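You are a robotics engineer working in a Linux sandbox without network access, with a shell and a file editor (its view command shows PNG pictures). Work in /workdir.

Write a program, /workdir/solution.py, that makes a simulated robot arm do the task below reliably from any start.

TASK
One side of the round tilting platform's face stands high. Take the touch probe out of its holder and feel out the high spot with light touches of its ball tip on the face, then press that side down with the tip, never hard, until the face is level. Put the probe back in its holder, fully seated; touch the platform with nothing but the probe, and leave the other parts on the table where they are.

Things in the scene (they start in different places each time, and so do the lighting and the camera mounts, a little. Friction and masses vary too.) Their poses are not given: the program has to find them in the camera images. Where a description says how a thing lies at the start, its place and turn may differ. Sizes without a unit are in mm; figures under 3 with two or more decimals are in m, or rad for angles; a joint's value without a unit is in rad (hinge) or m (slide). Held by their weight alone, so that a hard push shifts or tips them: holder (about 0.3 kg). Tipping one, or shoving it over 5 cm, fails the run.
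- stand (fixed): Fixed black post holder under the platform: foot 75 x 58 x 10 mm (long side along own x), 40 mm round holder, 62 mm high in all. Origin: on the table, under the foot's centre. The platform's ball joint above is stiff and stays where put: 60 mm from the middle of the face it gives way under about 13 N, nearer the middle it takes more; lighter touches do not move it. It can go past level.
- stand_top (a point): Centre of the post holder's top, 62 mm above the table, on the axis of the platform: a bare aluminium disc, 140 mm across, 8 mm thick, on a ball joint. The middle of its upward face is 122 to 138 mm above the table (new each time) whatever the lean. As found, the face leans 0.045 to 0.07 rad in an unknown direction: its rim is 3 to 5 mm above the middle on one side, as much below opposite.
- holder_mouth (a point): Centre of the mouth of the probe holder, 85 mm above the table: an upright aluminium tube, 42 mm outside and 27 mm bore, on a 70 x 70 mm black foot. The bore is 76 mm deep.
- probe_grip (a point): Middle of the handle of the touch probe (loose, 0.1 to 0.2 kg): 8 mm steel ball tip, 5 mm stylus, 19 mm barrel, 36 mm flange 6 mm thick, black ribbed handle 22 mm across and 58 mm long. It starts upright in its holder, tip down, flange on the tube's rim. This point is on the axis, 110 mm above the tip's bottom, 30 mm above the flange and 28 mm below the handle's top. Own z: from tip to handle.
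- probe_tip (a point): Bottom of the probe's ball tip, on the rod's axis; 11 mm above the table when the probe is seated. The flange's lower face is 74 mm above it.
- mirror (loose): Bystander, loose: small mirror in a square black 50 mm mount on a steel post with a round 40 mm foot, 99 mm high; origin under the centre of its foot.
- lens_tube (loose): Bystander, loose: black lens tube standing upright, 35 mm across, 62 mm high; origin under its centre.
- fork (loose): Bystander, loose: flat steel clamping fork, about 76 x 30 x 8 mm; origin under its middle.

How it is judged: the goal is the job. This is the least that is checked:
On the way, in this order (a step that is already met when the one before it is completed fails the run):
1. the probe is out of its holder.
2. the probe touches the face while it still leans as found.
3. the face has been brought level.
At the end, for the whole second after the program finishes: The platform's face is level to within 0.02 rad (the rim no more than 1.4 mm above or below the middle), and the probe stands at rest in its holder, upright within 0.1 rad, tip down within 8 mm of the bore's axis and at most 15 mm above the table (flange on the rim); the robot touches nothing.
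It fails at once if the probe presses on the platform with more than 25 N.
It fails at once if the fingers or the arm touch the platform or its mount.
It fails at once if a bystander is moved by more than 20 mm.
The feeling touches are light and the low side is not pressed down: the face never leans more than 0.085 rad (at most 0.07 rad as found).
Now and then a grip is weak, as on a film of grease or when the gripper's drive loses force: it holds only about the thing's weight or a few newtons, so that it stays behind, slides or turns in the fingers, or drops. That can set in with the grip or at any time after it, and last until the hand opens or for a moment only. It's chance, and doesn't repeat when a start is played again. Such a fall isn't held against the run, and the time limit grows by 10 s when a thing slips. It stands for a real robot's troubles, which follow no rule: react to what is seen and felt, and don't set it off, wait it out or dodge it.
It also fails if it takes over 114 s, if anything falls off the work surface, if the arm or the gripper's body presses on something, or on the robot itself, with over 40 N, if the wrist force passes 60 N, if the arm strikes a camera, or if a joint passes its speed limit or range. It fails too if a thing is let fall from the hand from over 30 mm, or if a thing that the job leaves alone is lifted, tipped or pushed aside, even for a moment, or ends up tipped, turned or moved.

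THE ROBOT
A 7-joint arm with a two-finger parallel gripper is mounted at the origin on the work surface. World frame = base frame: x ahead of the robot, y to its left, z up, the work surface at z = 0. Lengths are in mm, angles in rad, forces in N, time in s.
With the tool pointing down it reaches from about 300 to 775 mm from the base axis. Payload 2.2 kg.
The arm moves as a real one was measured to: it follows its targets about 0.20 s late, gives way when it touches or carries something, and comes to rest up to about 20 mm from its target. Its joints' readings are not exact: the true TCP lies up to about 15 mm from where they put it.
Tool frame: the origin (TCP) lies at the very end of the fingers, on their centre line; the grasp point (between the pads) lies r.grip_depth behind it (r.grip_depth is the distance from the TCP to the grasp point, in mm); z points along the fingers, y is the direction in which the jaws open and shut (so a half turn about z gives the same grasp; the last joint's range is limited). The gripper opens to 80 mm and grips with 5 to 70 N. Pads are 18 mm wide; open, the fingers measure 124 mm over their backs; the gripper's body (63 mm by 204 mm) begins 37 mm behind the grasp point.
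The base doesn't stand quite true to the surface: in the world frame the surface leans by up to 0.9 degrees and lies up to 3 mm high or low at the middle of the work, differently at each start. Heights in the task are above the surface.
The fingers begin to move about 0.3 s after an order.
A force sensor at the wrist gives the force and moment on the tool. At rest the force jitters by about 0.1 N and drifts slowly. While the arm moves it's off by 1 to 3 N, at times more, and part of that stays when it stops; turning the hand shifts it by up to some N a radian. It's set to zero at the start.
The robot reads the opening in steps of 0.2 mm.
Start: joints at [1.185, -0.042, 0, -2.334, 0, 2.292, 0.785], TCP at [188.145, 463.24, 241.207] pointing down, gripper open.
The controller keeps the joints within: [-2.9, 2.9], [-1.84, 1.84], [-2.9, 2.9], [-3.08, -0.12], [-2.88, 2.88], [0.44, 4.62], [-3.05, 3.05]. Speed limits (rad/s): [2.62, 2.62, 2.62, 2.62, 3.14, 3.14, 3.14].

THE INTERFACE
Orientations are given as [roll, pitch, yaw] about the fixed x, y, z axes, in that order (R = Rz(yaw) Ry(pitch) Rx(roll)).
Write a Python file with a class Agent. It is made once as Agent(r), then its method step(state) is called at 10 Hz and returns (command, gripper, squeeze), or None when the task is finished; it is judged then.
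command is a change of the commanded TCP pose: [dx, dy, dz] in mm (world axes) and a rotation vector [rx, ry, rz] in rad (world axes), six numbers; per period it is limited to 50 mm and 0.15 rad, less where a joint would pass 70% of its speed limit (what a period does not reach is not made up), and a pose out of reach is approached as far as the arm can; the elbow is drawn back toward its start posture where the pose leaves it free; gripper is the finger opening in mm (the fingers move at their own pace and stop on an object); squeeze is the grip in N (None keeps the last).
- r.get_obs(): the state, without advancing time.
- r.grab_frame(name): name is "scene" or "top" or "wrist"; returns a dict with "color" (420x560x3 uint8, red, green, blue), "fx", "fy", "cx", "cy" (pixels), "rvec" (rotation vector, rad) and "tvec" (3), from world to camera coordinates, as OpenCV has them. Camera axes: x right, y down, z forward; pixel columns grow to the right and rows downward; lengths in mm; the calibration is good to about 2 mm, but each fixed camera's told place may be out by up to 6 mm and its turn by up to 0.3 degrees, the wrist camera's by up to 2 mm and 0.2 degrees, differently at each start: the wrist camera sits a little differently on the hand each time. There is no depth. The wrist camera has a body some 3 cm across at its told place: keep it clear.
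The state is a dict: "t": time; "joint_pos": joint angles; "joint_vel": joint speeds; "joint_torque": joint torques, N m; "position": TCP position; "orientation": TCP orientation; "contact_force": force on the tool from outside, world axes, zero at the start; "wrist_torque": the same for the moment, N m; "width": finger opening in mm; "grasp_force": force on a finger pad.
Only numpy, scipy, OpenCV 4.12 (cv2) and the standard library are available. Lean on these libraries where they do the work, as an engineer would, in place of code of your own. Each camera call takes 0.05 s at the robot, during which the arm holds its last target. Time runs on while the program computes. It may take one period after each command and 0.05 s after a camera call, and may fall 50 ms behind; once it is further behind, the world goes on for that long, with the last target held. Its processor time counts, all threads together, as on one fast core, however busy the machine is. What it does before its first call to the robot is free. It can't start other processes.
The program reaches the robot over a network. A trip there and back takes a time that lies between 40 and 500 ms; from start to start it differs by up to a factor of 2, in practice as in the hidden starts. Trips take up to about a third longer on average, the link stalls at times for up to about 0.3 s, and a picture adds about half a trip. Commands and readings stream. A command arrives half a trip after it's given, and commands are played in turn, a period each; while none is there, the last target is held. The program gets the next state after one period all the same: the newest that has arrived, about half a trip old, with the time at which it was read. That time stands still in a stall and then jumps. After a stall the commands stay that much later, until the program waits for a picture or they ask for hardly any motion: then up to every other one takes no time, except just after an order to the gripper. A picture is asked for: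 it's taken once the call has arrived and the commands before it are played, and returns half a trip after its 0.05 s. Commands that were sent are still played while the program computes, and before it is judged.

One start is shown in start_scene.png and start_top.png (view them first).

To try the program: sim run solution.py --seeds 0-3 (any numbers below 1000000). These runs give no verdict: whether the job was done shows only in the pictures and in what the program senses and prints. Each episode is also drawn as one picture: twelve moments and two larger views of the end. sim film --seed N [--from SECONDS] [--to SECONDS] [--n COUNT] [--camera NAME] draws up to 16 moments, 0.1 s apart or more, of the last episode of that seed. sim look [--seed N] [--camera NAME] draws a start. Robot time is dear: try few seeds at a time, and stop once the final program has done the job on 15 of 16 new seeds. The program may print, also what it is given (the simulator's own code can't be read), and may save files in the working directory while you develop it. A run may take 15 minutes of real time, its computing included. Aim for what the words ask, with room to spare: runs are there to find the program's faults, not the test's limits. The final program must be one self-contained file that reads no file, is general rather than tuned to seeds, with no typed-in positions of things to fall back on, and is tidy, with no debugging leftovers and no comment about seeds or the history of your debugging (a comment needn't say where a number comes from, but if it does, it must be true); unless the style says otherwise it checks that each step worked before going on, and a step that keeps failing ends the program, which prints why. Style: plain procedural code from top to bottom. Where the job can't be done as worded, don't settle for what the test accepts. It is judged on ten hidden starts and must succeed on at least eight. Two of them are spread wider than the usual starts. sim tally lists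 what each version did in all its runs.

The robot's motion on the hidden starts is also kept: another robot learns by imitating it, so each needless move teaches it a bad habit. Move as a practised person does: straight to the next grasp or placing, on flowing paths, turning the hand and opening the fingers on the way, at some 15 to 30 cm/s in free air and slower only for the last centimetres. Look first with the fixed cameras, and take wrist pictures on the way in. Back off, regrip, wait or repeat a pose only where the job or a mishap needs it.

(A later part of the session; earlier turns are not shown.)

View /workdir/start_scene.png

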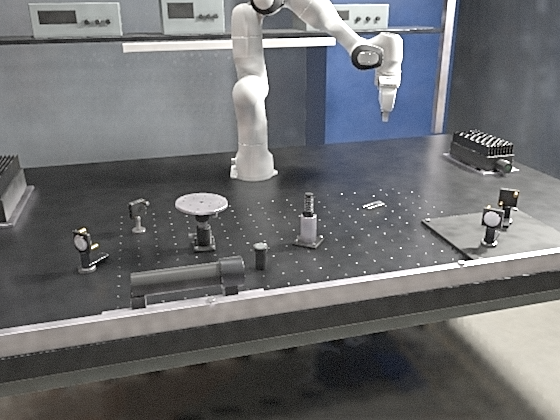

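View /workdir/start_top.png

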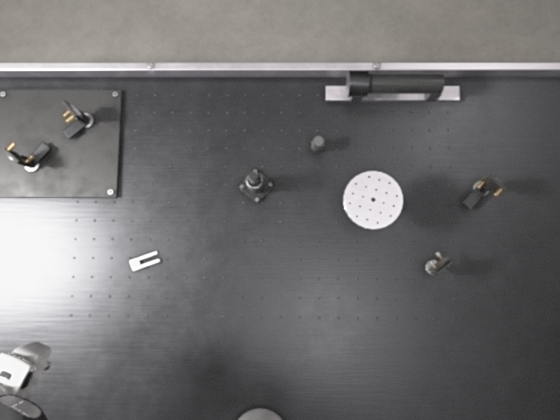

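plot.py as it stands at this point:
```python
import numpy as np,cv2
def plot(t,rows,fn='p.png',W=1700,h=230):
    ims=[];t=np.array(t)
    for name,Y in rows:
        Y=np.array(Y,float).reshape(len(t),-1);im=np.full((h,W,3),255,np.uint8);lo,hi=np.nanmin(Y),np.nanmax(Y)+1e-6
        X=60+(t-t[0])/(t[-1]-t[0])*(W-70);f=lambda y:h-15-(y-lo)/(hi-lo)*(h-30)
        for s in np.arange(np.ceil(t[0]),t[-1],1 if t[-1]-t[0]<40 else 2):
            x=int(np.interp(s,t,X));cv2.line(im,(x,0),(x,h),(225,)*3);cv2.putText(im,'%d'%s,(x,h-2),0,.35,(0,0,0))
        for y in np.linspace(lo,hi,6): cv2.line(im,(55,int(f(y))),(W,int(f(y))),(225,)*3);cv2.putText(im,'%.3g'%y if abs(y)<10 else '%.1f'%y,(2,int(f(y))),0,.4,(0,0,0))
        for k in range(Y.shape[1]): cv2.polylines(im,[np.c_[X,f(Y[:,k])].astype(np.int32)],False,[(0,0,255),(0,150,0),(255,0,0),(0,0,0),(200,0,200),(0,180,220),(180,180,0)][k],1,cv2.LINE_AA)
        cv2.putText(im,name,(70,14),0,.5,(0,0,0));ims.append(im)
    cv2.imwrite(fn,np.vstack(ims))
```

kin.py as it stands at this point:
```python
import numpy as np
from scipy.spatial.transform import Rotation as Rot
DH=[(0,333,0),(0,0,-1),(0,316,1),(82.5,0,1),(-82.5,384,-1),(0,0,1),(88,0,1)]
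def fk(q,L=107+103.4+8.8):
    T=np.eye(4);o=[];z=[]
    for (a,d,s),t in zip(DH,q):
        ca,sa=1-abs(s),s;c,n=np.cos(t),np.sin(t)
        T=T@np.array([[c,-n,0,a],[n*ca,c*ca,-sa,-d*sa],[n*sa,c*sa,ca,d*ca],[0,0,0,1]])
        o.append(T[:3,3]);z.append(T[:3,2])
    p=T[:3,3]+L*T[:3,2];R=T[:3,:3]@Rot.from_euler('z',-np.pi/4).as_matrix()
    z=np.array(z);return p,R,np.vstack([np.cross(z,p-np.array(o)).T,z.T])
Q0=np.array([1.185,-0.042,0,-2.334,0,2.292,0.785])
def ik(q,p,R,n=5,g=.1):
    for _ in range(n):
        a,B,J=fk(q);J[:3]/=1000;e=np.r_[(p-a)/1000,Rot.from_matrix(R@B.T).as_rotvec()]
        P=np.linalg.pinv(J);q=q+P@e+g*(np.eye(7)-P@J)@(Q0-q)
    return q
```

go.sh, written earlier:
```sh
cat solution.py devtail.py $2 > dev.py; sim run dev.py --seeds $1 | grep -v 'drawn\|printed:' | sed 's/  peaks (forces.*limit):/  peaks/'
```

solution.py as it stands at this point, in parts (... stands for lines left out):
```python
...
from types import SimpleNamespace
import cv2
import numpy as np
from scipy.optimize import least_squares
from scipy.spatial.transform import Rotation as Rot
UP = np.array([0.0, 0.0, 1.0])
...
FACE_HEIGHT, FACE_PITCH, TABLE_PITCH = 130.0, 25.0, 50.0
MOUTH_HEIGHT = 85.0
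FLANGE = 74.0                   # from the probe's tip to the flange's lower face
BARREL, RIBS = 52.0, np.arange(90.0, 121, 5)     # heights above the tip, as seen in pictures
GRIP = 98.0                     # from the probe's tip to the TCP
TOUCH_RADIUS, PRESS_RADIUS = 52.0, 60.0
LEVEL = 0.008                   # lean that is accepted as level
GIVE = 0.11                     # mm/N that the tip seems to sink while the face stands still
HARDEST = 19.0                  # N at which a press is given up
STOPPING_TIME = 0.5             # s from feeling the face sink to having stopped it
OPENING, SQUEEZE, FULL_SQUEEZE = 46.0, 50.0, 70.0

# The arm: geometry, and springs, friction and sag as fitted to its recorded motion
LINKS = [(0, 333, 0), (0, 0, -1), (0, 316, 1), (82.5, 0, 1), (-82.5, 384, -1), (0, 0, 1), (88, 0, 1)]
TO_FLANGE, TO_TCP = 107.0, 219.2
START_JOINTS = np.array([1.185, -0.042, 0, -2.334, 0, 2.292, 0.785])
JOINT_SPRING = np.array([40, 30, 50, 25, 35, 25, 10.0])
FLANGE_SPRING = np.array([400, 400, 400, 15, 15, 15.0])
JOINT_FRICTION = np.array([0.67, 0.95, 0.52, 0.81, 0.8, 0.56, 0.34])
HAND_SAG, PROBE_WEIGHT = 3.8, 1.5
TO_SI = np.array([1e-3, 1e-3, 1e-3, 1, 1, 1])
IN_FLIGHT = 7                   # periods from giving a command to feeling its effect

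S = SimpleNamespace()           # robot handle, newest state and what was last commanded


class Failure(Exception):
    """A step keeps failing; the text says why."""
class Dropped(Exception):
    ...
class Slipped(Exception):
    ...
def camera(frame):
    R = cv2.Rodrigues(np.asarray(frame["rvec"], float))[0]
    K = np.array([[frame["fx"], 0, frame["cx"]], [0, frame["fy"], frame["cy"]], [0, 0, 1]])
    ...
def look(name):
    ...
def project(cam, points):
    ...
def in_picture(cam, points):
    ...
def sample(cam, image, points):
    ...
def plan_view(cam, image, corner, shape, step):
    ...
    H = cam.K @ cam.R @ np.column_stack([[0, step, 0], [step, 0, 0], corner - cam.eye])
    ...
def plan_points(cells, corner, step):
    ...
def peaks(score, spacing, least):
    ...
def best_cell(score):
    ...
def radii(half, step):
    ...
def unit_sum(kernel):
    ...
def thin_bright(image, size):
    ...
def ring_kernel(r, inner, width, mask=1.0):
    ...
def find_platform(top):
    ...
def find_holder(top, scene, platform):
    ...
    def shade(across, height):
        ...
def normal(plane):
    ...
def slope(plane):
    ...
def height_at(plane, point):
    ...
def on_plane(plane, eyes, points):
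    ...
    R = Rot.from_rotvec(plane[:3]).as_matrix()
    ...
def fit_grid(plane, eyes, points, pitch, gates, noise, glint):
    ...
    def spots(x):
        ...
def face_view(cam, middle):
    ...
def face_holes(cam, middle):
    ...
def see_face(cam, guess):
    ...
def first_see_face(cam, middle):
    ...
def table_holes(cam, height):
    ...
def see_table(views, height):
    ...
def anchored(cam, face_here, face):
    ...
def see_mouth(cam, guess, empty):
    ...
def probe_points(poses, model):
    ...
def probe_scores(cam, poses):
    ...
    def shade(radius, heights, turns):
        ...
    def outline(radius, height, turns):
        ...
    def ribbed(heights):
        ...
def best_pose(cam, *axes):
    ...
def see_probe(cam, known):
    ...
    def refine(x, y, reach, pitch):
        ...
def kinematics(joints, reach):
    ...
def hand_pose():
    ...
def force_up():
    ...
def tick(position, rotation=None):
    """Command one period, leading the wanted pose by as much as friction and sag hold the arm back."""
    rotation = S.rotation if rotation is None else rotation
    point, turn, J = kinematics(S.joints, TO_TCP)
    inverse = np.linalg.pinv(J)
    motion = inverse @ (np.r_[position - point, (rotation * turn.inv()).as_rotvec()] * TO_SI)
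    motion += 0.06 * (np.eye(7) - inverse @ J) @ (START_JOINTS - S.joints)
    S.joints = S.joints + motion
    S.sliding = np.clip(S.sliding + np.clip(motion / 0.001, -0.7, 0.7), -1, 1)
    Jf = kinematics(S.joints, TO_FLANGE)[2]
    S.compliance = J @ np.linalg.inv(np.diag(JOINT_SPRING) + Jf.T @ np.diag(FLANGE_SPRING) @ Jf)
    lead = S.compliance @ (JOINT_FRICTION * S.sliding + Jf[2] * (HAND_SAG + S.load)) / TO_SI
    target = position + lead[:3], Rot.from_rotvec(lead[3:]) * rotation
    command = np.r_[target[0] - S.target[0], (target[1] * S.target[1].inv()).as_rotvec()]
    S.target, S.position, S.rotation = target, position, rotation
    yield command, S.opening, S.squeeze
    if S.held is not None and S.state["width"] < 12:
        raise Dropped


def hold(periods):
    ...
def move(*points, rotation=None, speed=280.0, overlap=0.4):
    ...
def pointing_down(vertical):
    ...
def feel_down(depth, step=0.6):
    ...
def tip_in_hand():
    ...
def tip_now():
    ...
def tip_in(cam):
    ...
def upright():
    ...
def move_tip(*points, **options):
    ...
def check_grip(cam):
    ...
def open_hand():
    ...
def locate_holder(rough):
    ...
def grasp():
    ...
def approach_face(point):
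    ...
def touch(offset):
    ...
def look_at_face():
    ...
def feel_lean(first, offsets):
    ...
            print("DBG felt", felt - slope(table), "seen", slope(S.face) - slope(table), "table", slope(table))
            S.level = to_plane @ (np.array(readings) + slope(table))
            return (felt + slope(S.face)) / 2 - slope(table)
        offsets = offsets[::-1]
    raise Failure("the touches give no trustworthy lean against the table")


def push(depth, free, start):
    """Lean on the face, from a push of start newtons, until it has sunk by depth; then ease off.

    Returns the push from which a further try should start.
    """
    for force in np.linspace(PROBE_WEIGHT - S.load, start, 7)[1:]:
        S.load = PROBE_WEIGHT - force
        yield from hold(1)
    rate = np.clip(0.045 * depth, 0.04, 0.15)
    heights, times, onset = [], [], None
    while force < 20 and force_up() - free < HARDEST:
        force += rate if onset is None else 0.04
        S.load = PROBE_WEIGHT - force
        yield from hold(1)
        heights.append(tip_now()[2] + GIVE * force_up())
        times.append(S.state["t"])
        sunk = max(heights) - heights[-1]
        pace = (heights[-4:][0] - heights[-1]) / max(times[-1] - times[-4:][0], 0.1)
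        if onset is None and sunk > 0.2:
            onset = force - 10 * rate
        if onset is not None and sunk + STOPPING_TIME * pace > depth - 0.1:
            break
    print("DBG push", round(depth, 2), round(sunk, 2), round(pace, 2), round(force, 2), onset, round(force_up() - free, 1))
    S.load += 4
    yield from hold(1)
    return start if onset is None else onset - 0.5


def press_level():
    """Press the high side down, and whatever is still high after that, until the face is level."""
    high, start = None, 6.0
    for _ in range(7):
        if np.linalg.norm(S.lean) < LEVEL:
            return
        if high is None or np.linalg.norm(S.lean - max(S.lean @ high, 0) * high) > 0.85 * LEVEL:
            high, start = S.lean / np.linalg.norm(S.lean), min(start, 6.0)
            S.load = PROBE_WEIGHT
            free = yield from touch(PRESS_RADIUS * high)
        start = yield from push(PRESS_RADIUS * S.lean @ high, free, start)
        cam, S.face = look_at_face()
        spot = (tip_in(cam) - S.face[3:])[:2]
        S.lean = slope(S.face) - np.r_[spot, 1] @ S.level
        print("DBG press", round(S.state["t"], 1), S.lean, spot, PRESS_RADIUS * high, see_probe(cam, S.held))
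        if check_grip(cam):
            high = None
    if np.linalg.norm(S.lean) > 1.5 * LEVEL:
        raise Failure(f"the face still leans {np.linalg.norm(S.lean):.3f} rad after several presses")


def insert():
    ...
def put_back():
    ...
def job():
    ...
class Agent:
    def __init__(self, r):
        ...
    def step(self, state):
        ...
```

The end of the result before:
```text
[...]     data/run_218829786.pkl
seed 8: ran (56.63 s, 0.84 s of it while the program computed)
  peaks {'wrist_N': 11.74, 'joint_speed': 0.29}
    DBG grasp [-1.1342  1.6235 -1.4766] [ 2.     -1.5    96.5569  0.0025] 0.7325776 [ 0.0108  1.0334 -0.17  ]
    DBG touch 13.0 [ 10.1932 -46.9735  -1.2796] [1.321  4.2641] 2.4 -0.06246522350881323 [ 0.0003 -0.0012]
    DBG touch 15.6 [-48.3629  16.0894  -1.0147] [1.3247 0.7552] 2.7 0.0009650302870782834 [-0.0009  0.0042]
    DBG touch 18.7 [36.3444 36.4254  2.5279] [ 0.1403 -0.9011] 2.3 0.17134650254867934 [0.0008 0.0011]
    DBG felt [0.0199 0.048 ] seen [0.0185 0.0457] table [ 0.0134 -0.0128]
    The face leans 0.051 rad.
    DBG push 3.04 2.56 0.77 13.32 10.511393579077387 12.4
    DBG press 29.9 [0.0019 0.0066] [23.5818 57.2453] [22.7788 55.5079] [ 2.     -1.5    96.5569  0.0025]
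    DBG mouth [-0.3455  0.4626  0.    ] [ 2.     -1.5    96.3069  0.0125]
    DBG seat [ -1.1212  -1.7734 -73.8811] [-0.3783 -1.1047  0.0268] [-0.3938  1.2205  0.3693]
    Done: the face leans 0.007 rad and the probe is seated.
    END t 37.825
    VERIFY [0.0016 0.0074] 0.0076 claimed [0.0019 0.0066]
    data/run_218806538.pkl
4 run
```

```bash
cd /workdir; cat > pl2.py <<'E'
import pickle,sys,numpy as np
from plot import plot
from scipy.spatial.transform import Rotation as Rot
log,fr,_=pickle.load(open('data/run_%s.pkl'%sys.argv[1],'rb'));a,b=float(sys.argv[2]),float(sys.argv[3])
log=[l for l in log if a<=l[0]['t']<=b]
t=[l[0]['t'] for l in log];P=np.array([l[0]['position'] for l in log]);C=np.array([l[1] for l in log]);U=np.array([l[2][:3] for l in log])
Z=Rot.from_euler('xyz',[l[0]['orientation'] for l in log]).apply([0,0,1]);T=P+97*Z;F=np.array([l[0]['contact_force'] for l in log]);m=np.median(T,0)
plot(t,[('tip z, +give',np.clip(np.c_[T[:,2],T[:,2]+.11*F[:,2]]-m[2],-float(sys.argv[4]),float(sys.argv[4]))),('tip xy, ref xy',np.clip(np.c_[T[:,:2]-m[:2],C[:,:2]-np.median(C,0)[:2]],-10,10)),('lead',U-C),('F',F),('qd',np.clip([l[0]['joint_vel'] for l in log],-.05,.05)),('ori',Z[:,:2])],fn=sys.argv[5])
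E
python3 pl2.py 218830392 18 48 6 p1.png; python3 pl2.py 218830392 48.8 53.5 90 p2.png
```

View /workdir/p1.png

View /workdir/p2.png

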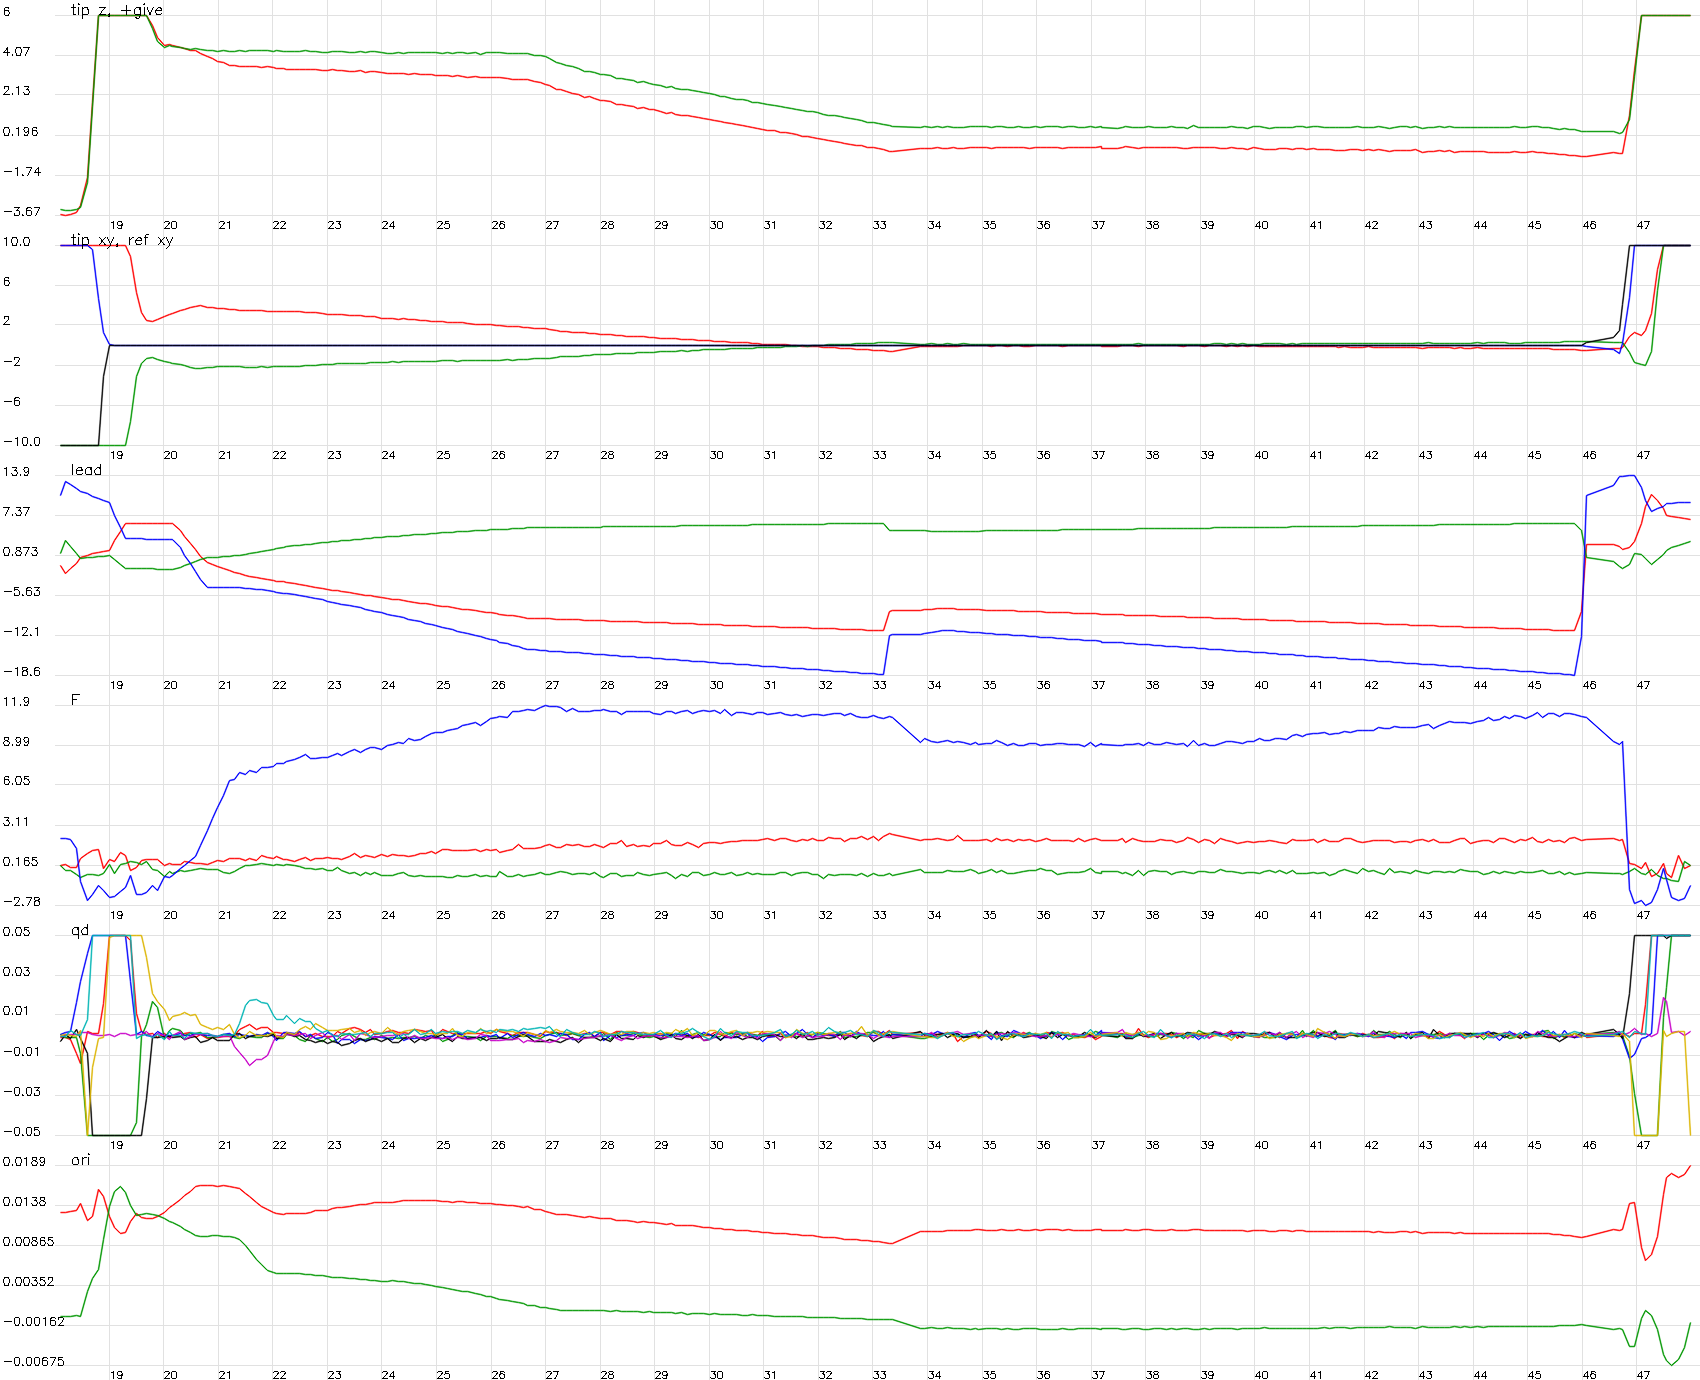

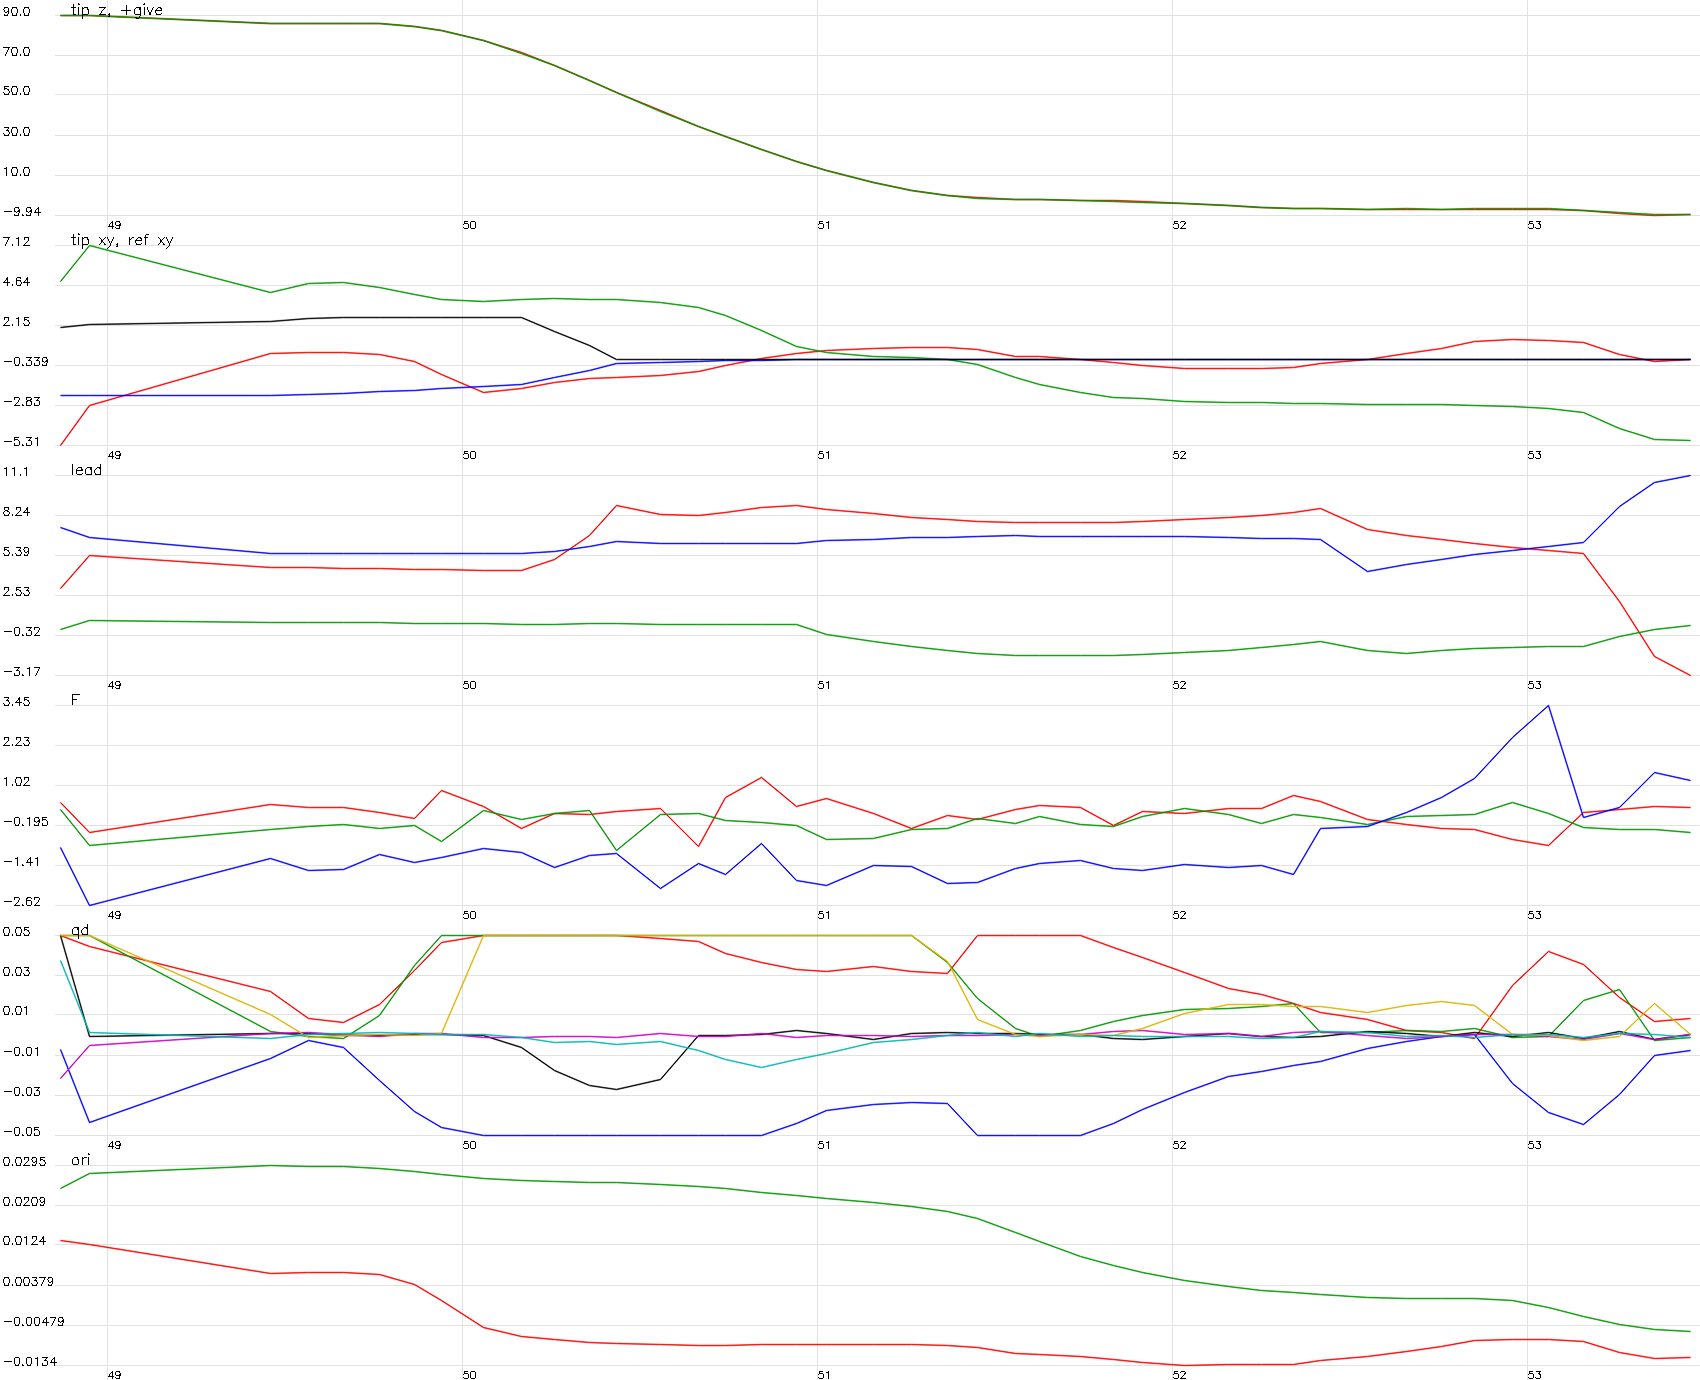

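```bash
cd /workdir; cat > t10.py <<'E'
import pickle,glob
from kin import *
from plot import plot
rows=[]
for f in ['data/run_218830392.pkl','data/run_218812550.pkl','data/run_218829786.pkl']:
    log=pickle.load(open(f,'rb'))[0][:520]
    q=np.array([l[0]['joint_pos'] for l in log]);U=np.array([l[2][:3] for l in log]);Rs=Rot.from_euler('xyz',[log[min(k+5,len(log)-1)][0]['orientation'] for k in range(len(log))]).as_matrix()
    out=[np.roll(q[:,2],-6)];v=[]
    for g in (.03,.06,.12):
        x=Q0.copy();o=[]
        for p,R in zip(U,Rs): x=ik(x,p,R,1,g);x=ik(x,p,R,1,0);o.append(x[2])
        out.append(o)
    rows.append(('q3 meas, .03,.06,.12',np.array(out).T))
    e=[]
    for x in q:
        J=fk(x)[2];n=np.linalg.svd(J)[2][-1];e.append(n@(Q0-x)*n[2])
    rows.append(('N(q0-q)[3]/10, dq3, |cmd|',np.c_[np.array(e)/10,np.array([l[0]['joint_vel'][2] for l in log]).clip(-.3,.3)/10,np.r_[[0]*5,np.linalg.norm(np.diff(U,axis=0),axis=1)[:-4]].clip(0,3)/100]))
plot(np.arange(520)/10,rows)
E
python3 t10.py
```

View /workdir/p.png

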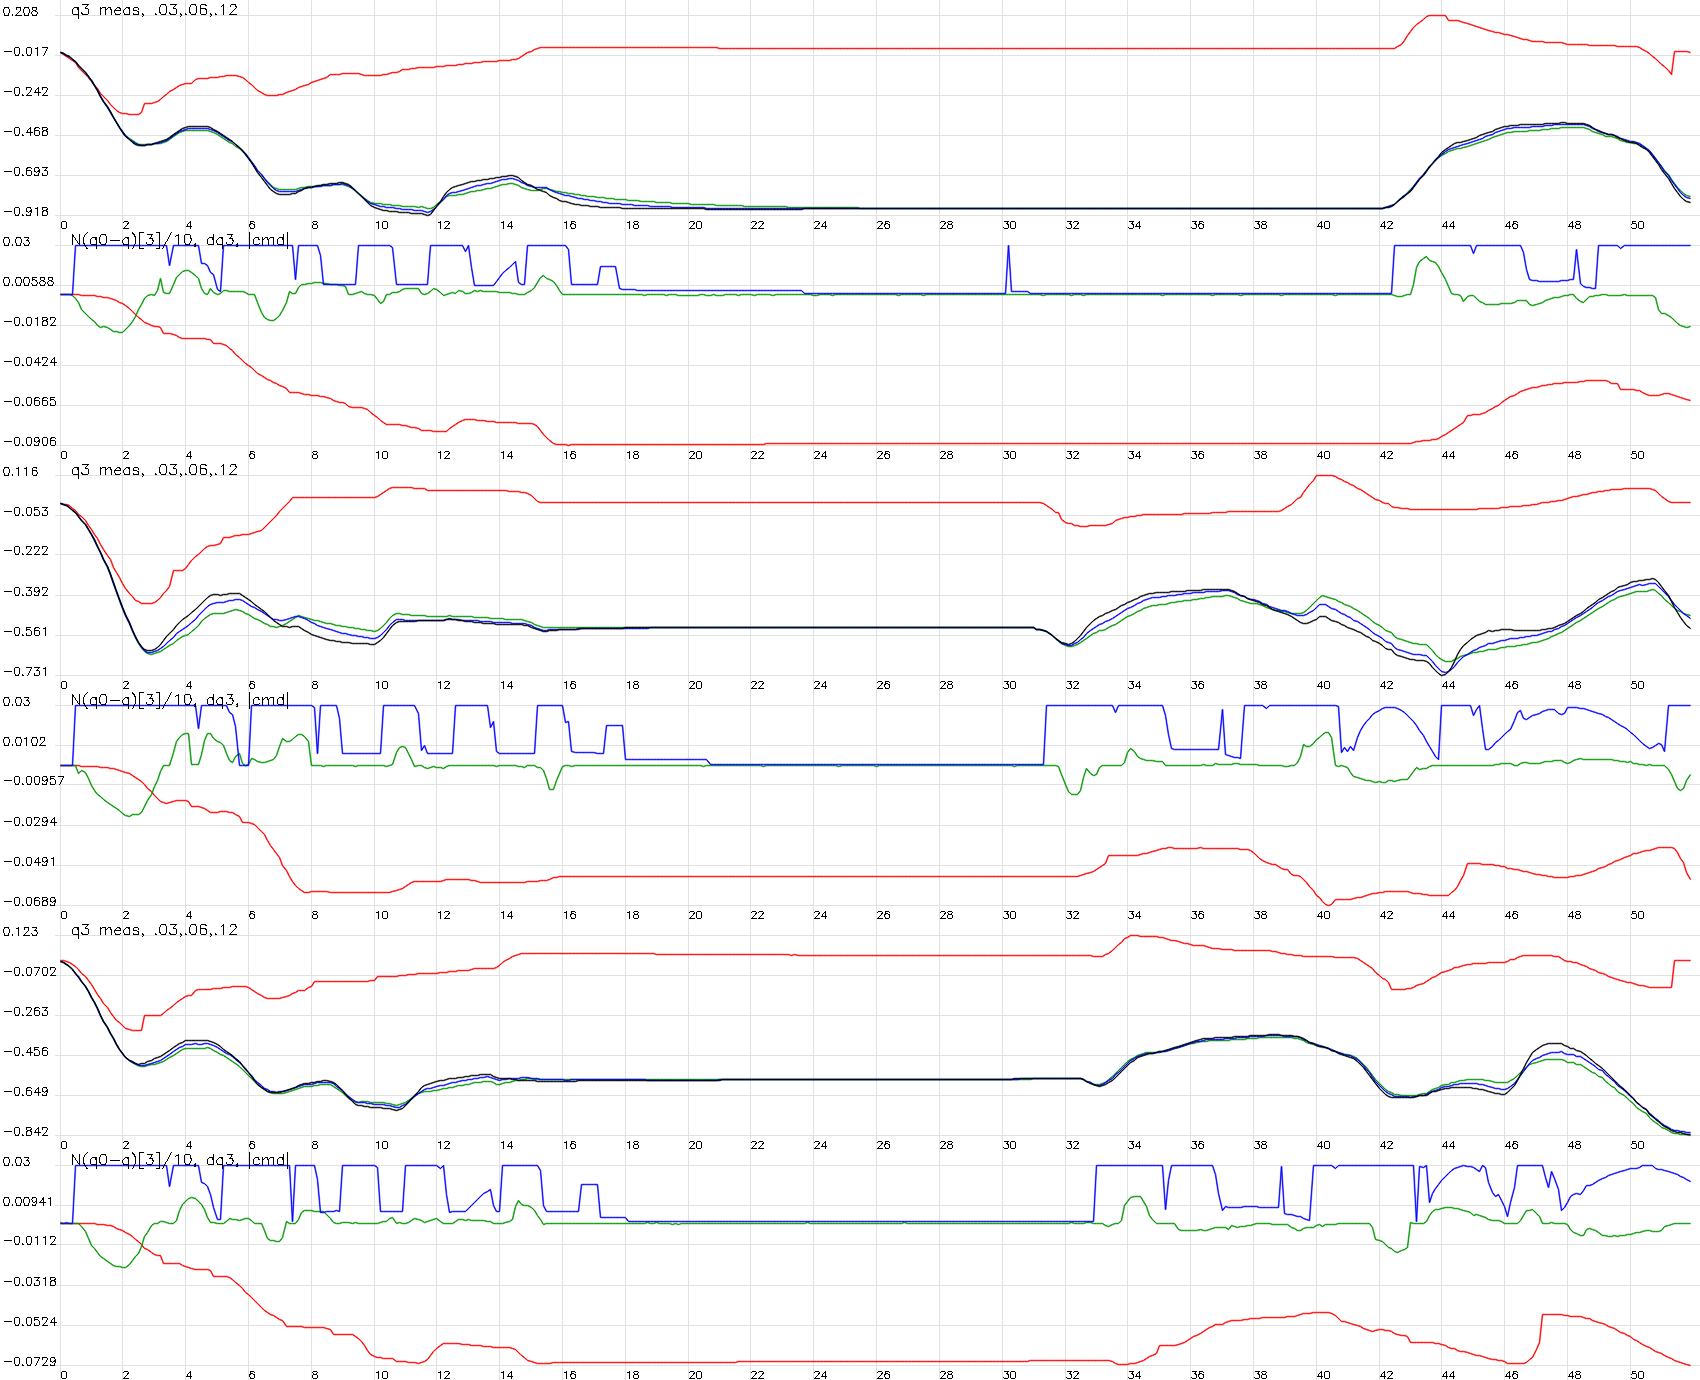

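```bash
cd /workdir; cat > t10.py <<'E'
import pickle,glob
from kin import *
from plot import plot
rows=[]
for f in ['data/run_218830392.pkl','data/run_218812550.pkl','data/run_218829786.pkl']:
    log=pickle.load(open(f,'rb'))[0][:500]
    q=np.array([l[0]['joint_pos'] for l in log]);U=np.array([l[2][:3] for l in log]);Rs=Rot.from_euler('xyz',[log[min(k+5,len(log)-1)][0]['orientation'] for k in range(len(log))]).as_matrix()
    out=[np.roll(q[:,2],-6)];v=[]
    for g in (.06,.1,.15,.2):
        x=Q0.copy();o=[]
        for p,R in zip(U,Rs):
            n=np.linalg.svd(fk(x)[2])[2][-1];x=ik(x-g*n*n[2]*x[2],p,R,2,0);o.append(x[2])
        out.append(o);print(g,np.abs(out[0]-o)[:-6].mean())
    rows.append(('q3 meas, .06,.1,.15,.2',np.array(out).T))
plot(np.arange(500)/10,rows,h=330)
E
python3 t10.py
```

View /workdir/p.png

```text
0.06 0.023836985544660943
0.1 0.025209016593078983
0.15 0.040401714300723215
0.2 0.0483226874740105
0.06 0.016387643250318735
0.1 0.010561250127911485
0.15 0.023095341857703955
0.2 0.03026324250858174
0.06 0.02573697334674029
0.1 0.022868194742629928
0.15 0.036202584900164425
0.2 0.04326340324337286
```

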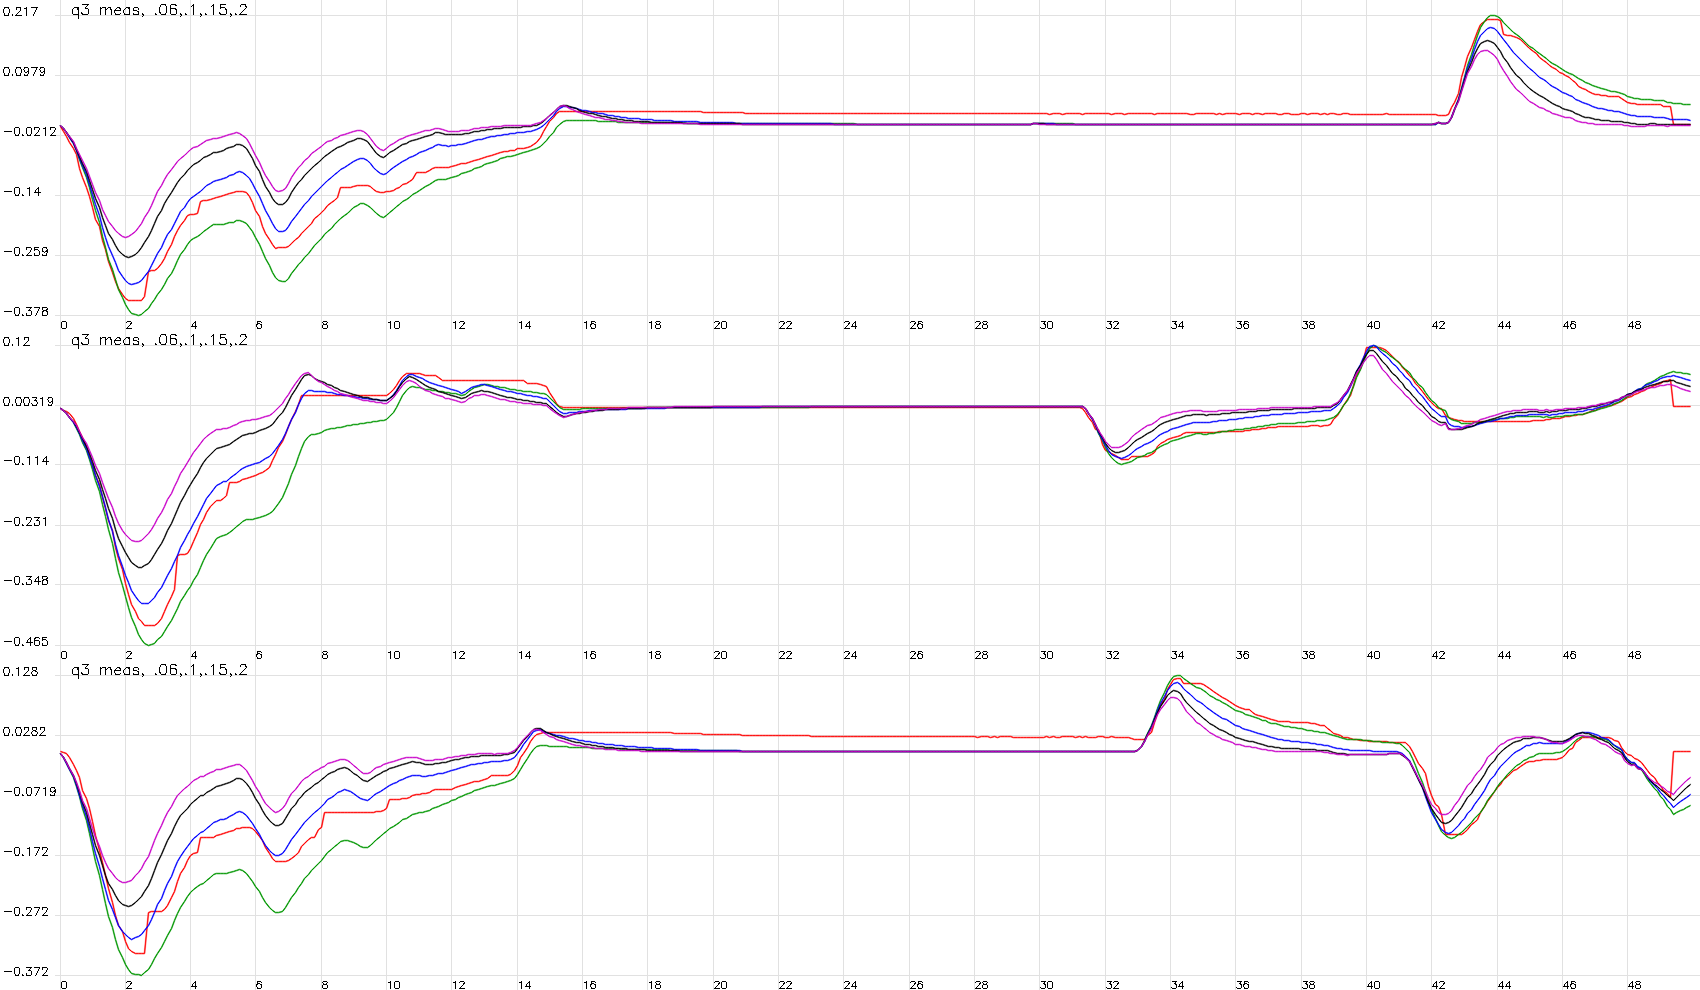

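```bash
cd /workdir; python3 - <<'E'
s=open('solution.py').read()
s=s.replace('''    motion += 0.06 * (np.eye(7) - inverse @ J) @ (START_JOINTS - S.joints)
    S.joints = S.joints + motion
    S.sliding = np.clip(S.sliding + np.clip(motion / 0.001, -0.7, 0.7), -1, 1)
''','''    motion -= ELBOW_RETURN * S.joints[2] * (np.eye(7) - inverse @ J)[2]
    S.joints = S.joints + motion
    if np.any(position != S.position):
        S.sliding = np.clip(S.sliding + np.clip(motion / 0.001, -0.7, 0.7), -1, 1)
''')
s=s.replace("S.compliance","compliance")
s=s.replace("HAND_SAG, PROBE_WEIGHT = 3.8, 1.5\n","HAND_SAG, PROBE_WEIGHT = 3.8, 1.5\nELBOW_RETURN = 0.1              # share of joint 3 that the controller draws back in a period\n")
a=s.index('def push(');b=s.index('def press_level')
s=s[:a]+'''def push(depth, free, start):
    """Lean on the face, adding from start newtons up, until it has sunk by depth; then ease off.

    Returns the added push at which it stopped.
    """
    for force in np.linspace(PROBE_WEIGHT - S.load, start, 7)[1:]:
        S.load = PROBE_WEIGHT - force
        yield from hold(1)
    heights, times = [], []
    while force < 20 and force_up() - free < HARDEST:
        pressing = force_up() - free
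        force += 0.16 if pressing < S.gives_at - 2 else np.clip(0.025 * depth, 0.05, 0.09)
        S.load = PROBE_WEIGHT - force
        yield from hold(1)
        if pressing < 8 and len(heights) < 12:
            heights, times = [], []
        heights.append(tip_now()[2] + GIVE * force_up())
        times.append(S.state["t"])
        sunk = max(heights) - heights[-1]
        pace = (heights[-4:][0] - heights[-1]) / max(times[-1] - times[-4:][0], 0.2)
        if sunk > 0.25:
            S.gives_at = min(S.gives_at, pressing)
            if sunk + STOPPING_TIME * pace > depth:
                break
    print("DBG push", round(depth, 2), round(sunk, 2), round(pace, 2), round(force, 2), round(S.gives_at, 1), round(force_up() - free, 1))
    S.load += 4
    yield from hold(1)
    return force


'''+s[b:]
s=s.replace('''    high, start = None, 6.0
''','''    high, S.gives_at = None, np.inf
''').replace("S.lean / np.linalg.norm(S.lean), min(start, 6.0)","S.lean / np.linalg.norm(S.lean), 7.0").replace("S.lean @ high, free, start)","S.lean @ high, free, start - 0.5)")
s=s.replace("STOPPING_TIME = 0.5 ","STOPPING_TIME = 0.35")
s=s.replace("        if pressing < 8 and len(heights) < 12:\n            heights, times = [], []\n","        if pressing < 8 and force < start + 2:\n            heights, times = [], []\n")
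open('solution.py','w').write(s)
E
sh go.sh 9-14 verify.py
```

```text
seed 9: ran (51.98 s, 0.92 s of it while the program computed)
  peaks {'wrist_N': 11.17, 'joint_speed': 0.29}
    DBG grasp [-2.5591 -0.7128 -2.968 ] [ 0.75    1.     95.0199  0.0041] 0.68748504 [-0.7594 -0.4919  1.7532]
    DBG touch 10.7 [21.7659 46.8455  1.0475] [ 0.9757 -0.8175] 2.4 -0.7214531893909386 [-0.0004 -0.0009]
    DBG touch 13.8 [-50.3078  -3.2559  -4.4701] [ 1.6003 -0.1646] 2.9 -0.6497461099059891 [-0.0016  0.0017]
    DBG touch 17.0 [ 27.0789 -44.0466   1.4819] [0.7787 0.812 ] 2.1 -0.4574719674328851 [-0.0016 -0.0032]
    DBG felt [0.0679 0.0194] seen [0.0669 0.0222] table [ 0.0088 -0.0197]
    The face leans 0.071 rad.
    DBG push 4.23 3.73 1.61 13.42 12.1 12.4
    DBG press 26.1 [0.0027 0.0052] [57.8181 19.4838] [57.3325 17.6913] [ 0.75    1.     95.0199  0.0391]
    DBG mouth [-0.7936  0.9295  0.    ] [ 0.75    1.     95.2699  0.0341]
    DBG seat [  1.1205   0.3102 -74.125 ] [ 1.2479  1.748  -0.0239] [-0.8306 -0.5284  0.6554]
    Done: the face leans 0.006 rad and the probe is seated.
    END t 33.3917
    VERIFY [ 0.0003 -0.0001] 0.0004 claimed [0.0027 0.0052]
    data/run_219074486.pkl
seed 10: ran (39.13 s, 1.07 s of it while the program computed)
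  peaks {'wrist_N': 3.59, 'joint_speed': 0.24}
    DBG grasp [-0.939   2.0383 -3.7766] [ 2.5    -2.5    94.2345 -0.0014] 0.7083363 [-0.1647  0.3234  1.9332]
    DBG touch 13.2 [  6.9688 -51.6774  -1.6893] [1.2789 0.0104] 2.3 -0.5186032691533695 [ 0.0001 -0.0012]
    The probe slid -5.0 mm and turned -0.02 rad in the fingers.
    DBG touch 16.3 [-49.2112  17.8826   7.4186] [-0.5658 -0.4919] 2.3 4.636733163853125 [0.0032 0.0043]
    The probe slid 5.2 mm and turned 0.02 rad in the fingers.
    DBG touch 18.8 [38.6843 33.2493 -1.9886] [ 0.2434 -1.7692] 2.3 -0.5494768640896992 [0.0023 0.0041]
    DBG touch 21.7 [39.0298 32.6024 -1.9944] [ 0.5889 -2.4162] 2.2 -0.5274851458690977 [0.0027 0.0027]
    The probe slid -5.5 mm and turned -0.02 rad in the fingers.
    DBG touch 24.8 [-49.095   16.5301   7.6224] [-0.4496 -1.8445] 2.2 4.867761191743282 [0.0028 0.0047]
    The probe slid 5.8 mm and turned 0.02 rad in the fingers.
    DBG touch 27.7 [  7.365  -54.8764  -2.2013] [ 1.6751 -3.1887] 2.4 -0.9599112858037897 [0.0014 0.001 ]
    DBG touch 31.0 [  6.6764 -53.7678  -2.0839] [ 0.9866 -2.08  ] 2.8 -0.8950215523428595 [ 0.0014 -0.0001]
    The probe slid -5.5 mm and turned -0.02 rad in the fingers.
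    DBG touch 34.4 [-49.1714  18.3283   7.3805] [-0.5259 -0.0463] 2.7 4.593593507424908 [0.003  0.0042]
    The probe slid 5.2 mm and turned 0.01 rad in the fingers.
    DBG touch 36.5 [38.4937 32.687  -1.9228] [ 0.0528 -2.3315] 2.1 -0.4844673763412455 [0.002  0.0042]
    Stopped: the touches give no trustworthy lean against the table
    data/run_219052672.pkl
seed 11: ran (57.37 s, 0.81 s of it while the program computed)
  peaks {'wrist_N': 12.15, 'joint_speed': 0.29}
    DBG grasp [ 0.2182  1.3379 -2.3193] [ 0.75    1.     95.6932 -0.0011] 0.7393116 [-0.5689  0.3992  1.2129]
    DBG touch 13.7 [  9.6652 -52.646    1.925 ] [ 0.9674 -1.3786] 2.8 0.026146881678030365 [ 0.0009 -0.0004]
    DBG touch 17.0 [-47.9101  13.2214   0.6869] [ 1.725  -2.2818] 3.2 0.08501207006306888 [0.0012 0.0058]
    DBG touch 20.3 [36.4362 34.7922 -2.181 ] [ 0.1053 -2.4109] 2.8 0.0895556791034604 [0.0016 0.0045]
    DBG felt [-0.0532 -0.0203] seen [-0.0531 -0.021 ] table [ 0.0294 -0.0194]
    The face leans 0.057 rad.
    DBG push 3.42 2.91 2.18 13.13 13.3 13.4
    DBG press 29.1 [0.0055 0.0054] [-54.6255 -24.3591] [-55.921  -21.7448] [ 0.75    1.     95.6932 -0.0161]
    DBG mouth [-0.0095  0.9038  0.    ] [ 0.75    1.     95.4432  0.0039]
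    DBG seat [  2.8218  -2.2188 -73.667 ] [ 1.3355 -0.6862  0.0477] [-0.5167  0.4874 -0.0181]
    Done: the face leans 0.008 rad and the probe is seated.
    END t 36.8667
    VERIFY [0.0102 0.0048] 0.0113 claimed [0.0055 0.0054]
    data/run_219081327.pkl
seed 12: ran (54.68 s, 0.9 s of it while the program computed)
  peaks {'wrist_N': 11.1, 'joint_speed': 0.28}
    DBG grasp [-1.7646 -0.0411 -1.5923] [ 1.      0.     96.4568  0.0039] 0.74771434 [-0.5352  0.0836  1.2432]
    DBG touch 11.9 [37.0547 36.5442  1.2746] [ 0.3213 -0.2614] 3.4 -1.0117018404705223 [-0.0004 -0.0005]
    DBG touch 15.1 [-48.7692  16.4624  -4.8164] [0.6943 0.4201] 2.8 -1.1283664384875762 [-0.0011  0.0024]
    DBG touch 18.5 [  7.6358 -49.3088   0.1243] [-0.5037  2.0502] 2.3 -0.944552989439027 [-0.0034 -0.0027]
    DBG felt [0.0438 0.015 ] seen [0.0421 0.0163] table [ 0.03   -0.0268]
    The face leans 0.046 rad.
    DBG push 2.74 2.25 1.61 12.6 12.3 12.8
    DBG press 27.0 [0.001  0.0047] [57.1931 23.0928] [56.3701 20.5526] [ 1.      0.     96.4568  0.0189]
    DBG mouth [-0.2347  0.3119  0.    ] [ 1.      0.     96.2068  0.0189]
    DBG seat [  3.4      0.4888 -73.6725] [1.5577 1.1409 0.0395] [-0.4668  0.3528 -0.0523]
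    Done: the face leans 0.005 rad and the probe is seated.
    END t 34.95
    VERIFY [0.0059 0.0028] 0.0065 claimed [0.001  0.0047]
    data/run_219074361.pkl
seed 13: ran (54.43 s, 0.92 s of it while the program computed)
  peaks {'wrist_N': 11.94, 'joint_speed': 0.28}
    DBG grasp [-1.8623  0.1464 -3.1212] [ 1.5     2.     94.9108  0.004 ] 0.7218436 [-0.0759  0.6353  2.0405]
    DBG touch 12.0 [35.4655 37.6525  2.5654] [ 0.5956 -0.9233] 2.4 0.5960025749755757 [ 0.0012 -0.0008]
    DBG touch 15.3 [-48.5311  12.9616  -2.4022] [ 1.6647 -0.6169] 3.2 0.590192518481083 [-0.0026  0.0015]
    DBG touch 18.9 [  9.9553 -49.6613   1.4636] [-0.7122  1.2327] 2.5 0.6330368144991524 [-0.0036 -0.0038]
    DBG felt [0.0497 0.0133] seen [0.0495 0.0138] table [ 0.011  -0.0184]
    The face leans 0.051 rad.
    DBG push 3.08 2.69 1.83 12.78 12.8 13.0
    DBG press 27.6 [-0.0003  0.0043] [58.3795 17.2314] [57.8653 15.8622] [ 1.5     2.     95.4108  0.014 ]
    DBG mouth [-0.0408  0.5349  0.    ] [ 1.5     2.     95.4108  0.009 ]
    DBG seat [  1.4622  -0.782  -74.8234] [ 1.6236 -0.278   0.0339] [0.1713 0.2058 0.1871]
    Done: the face leans 0.004 rad and the probe is seated.
    END t 35.225
    VERIFY [0.0046 0.0024] 0.0052 claimed [-0.0003  0.0043]
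    data/run_219155869.pkl
seed 14: ran (64.45 s, 0.71 s of it while the program computed)
  peaks {'wrist_N': 11.82, 'joint_speed': 0.29}
    DBG grasp [-1.6997 -1.1331 -2.9447] [ 1.      1.     95.0873  0.0031] 0.70298535 [-0.4866  0.3656  0.7788]
    DBG touch 12.3 [22.877  45.5014 -3.6422] [ 0.4833 -1.4296] 3.2 -0.22284538968725442 [0.0007 0.0022]
    DBG touch 15.4 [-50.9816  -2.2561  -0.704 ] [ 1.0013 -0.9258] 3.1 0.0202275569475453 [-0.0009  0.0007]
    DBG touch 19.1 [ 22.3891 -46.2983   4.6029] [-2.3757 -0.5741] 3.0 0.30482668221264664 [-0.0048  0.0004]
    DBG felt [-0.0109 -0.0648] seen [-0.0113 -0.059 ] table [ 0.0293 -0.0251]
    The face leans 0.063 rad.
    DBG push 3.77 3.21 1.94 13.79 13.3 13.5
    DBG press 28.4 [-0.0002  0.0081] [-10.088  -59.2945] [-10.6183 -59.053 ] [ 1.      1.     95.3373  0.0231]
    DBG push 0.49 0.44 0.94 11.48 12.9 12.9
    DBG press 36.9 [-0.0044 -0.0004] [-2.5169 61.277 ] [-1.1496 59.989 ] [ 1.      1.     95.5873  0.0131]
    DBG mouth [-0.7481  1.8916  0.    ] [ 1.      1.     95.3373  0.0131]
    DBG seat [  2.9319  -0.6885 -74.4371] [2.0463 0.787  0.054 ] [-0.0262 -0.2078 -0.5442]
    Done: the face leans 0.004 rad and the probe is seated.
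    END t 44.3667
    VERIFY [-0.0016 -0.004 ] 0.0043 claimed [-0.0044 -0.0004]
    data/run_219191788.pkl
6 run
```

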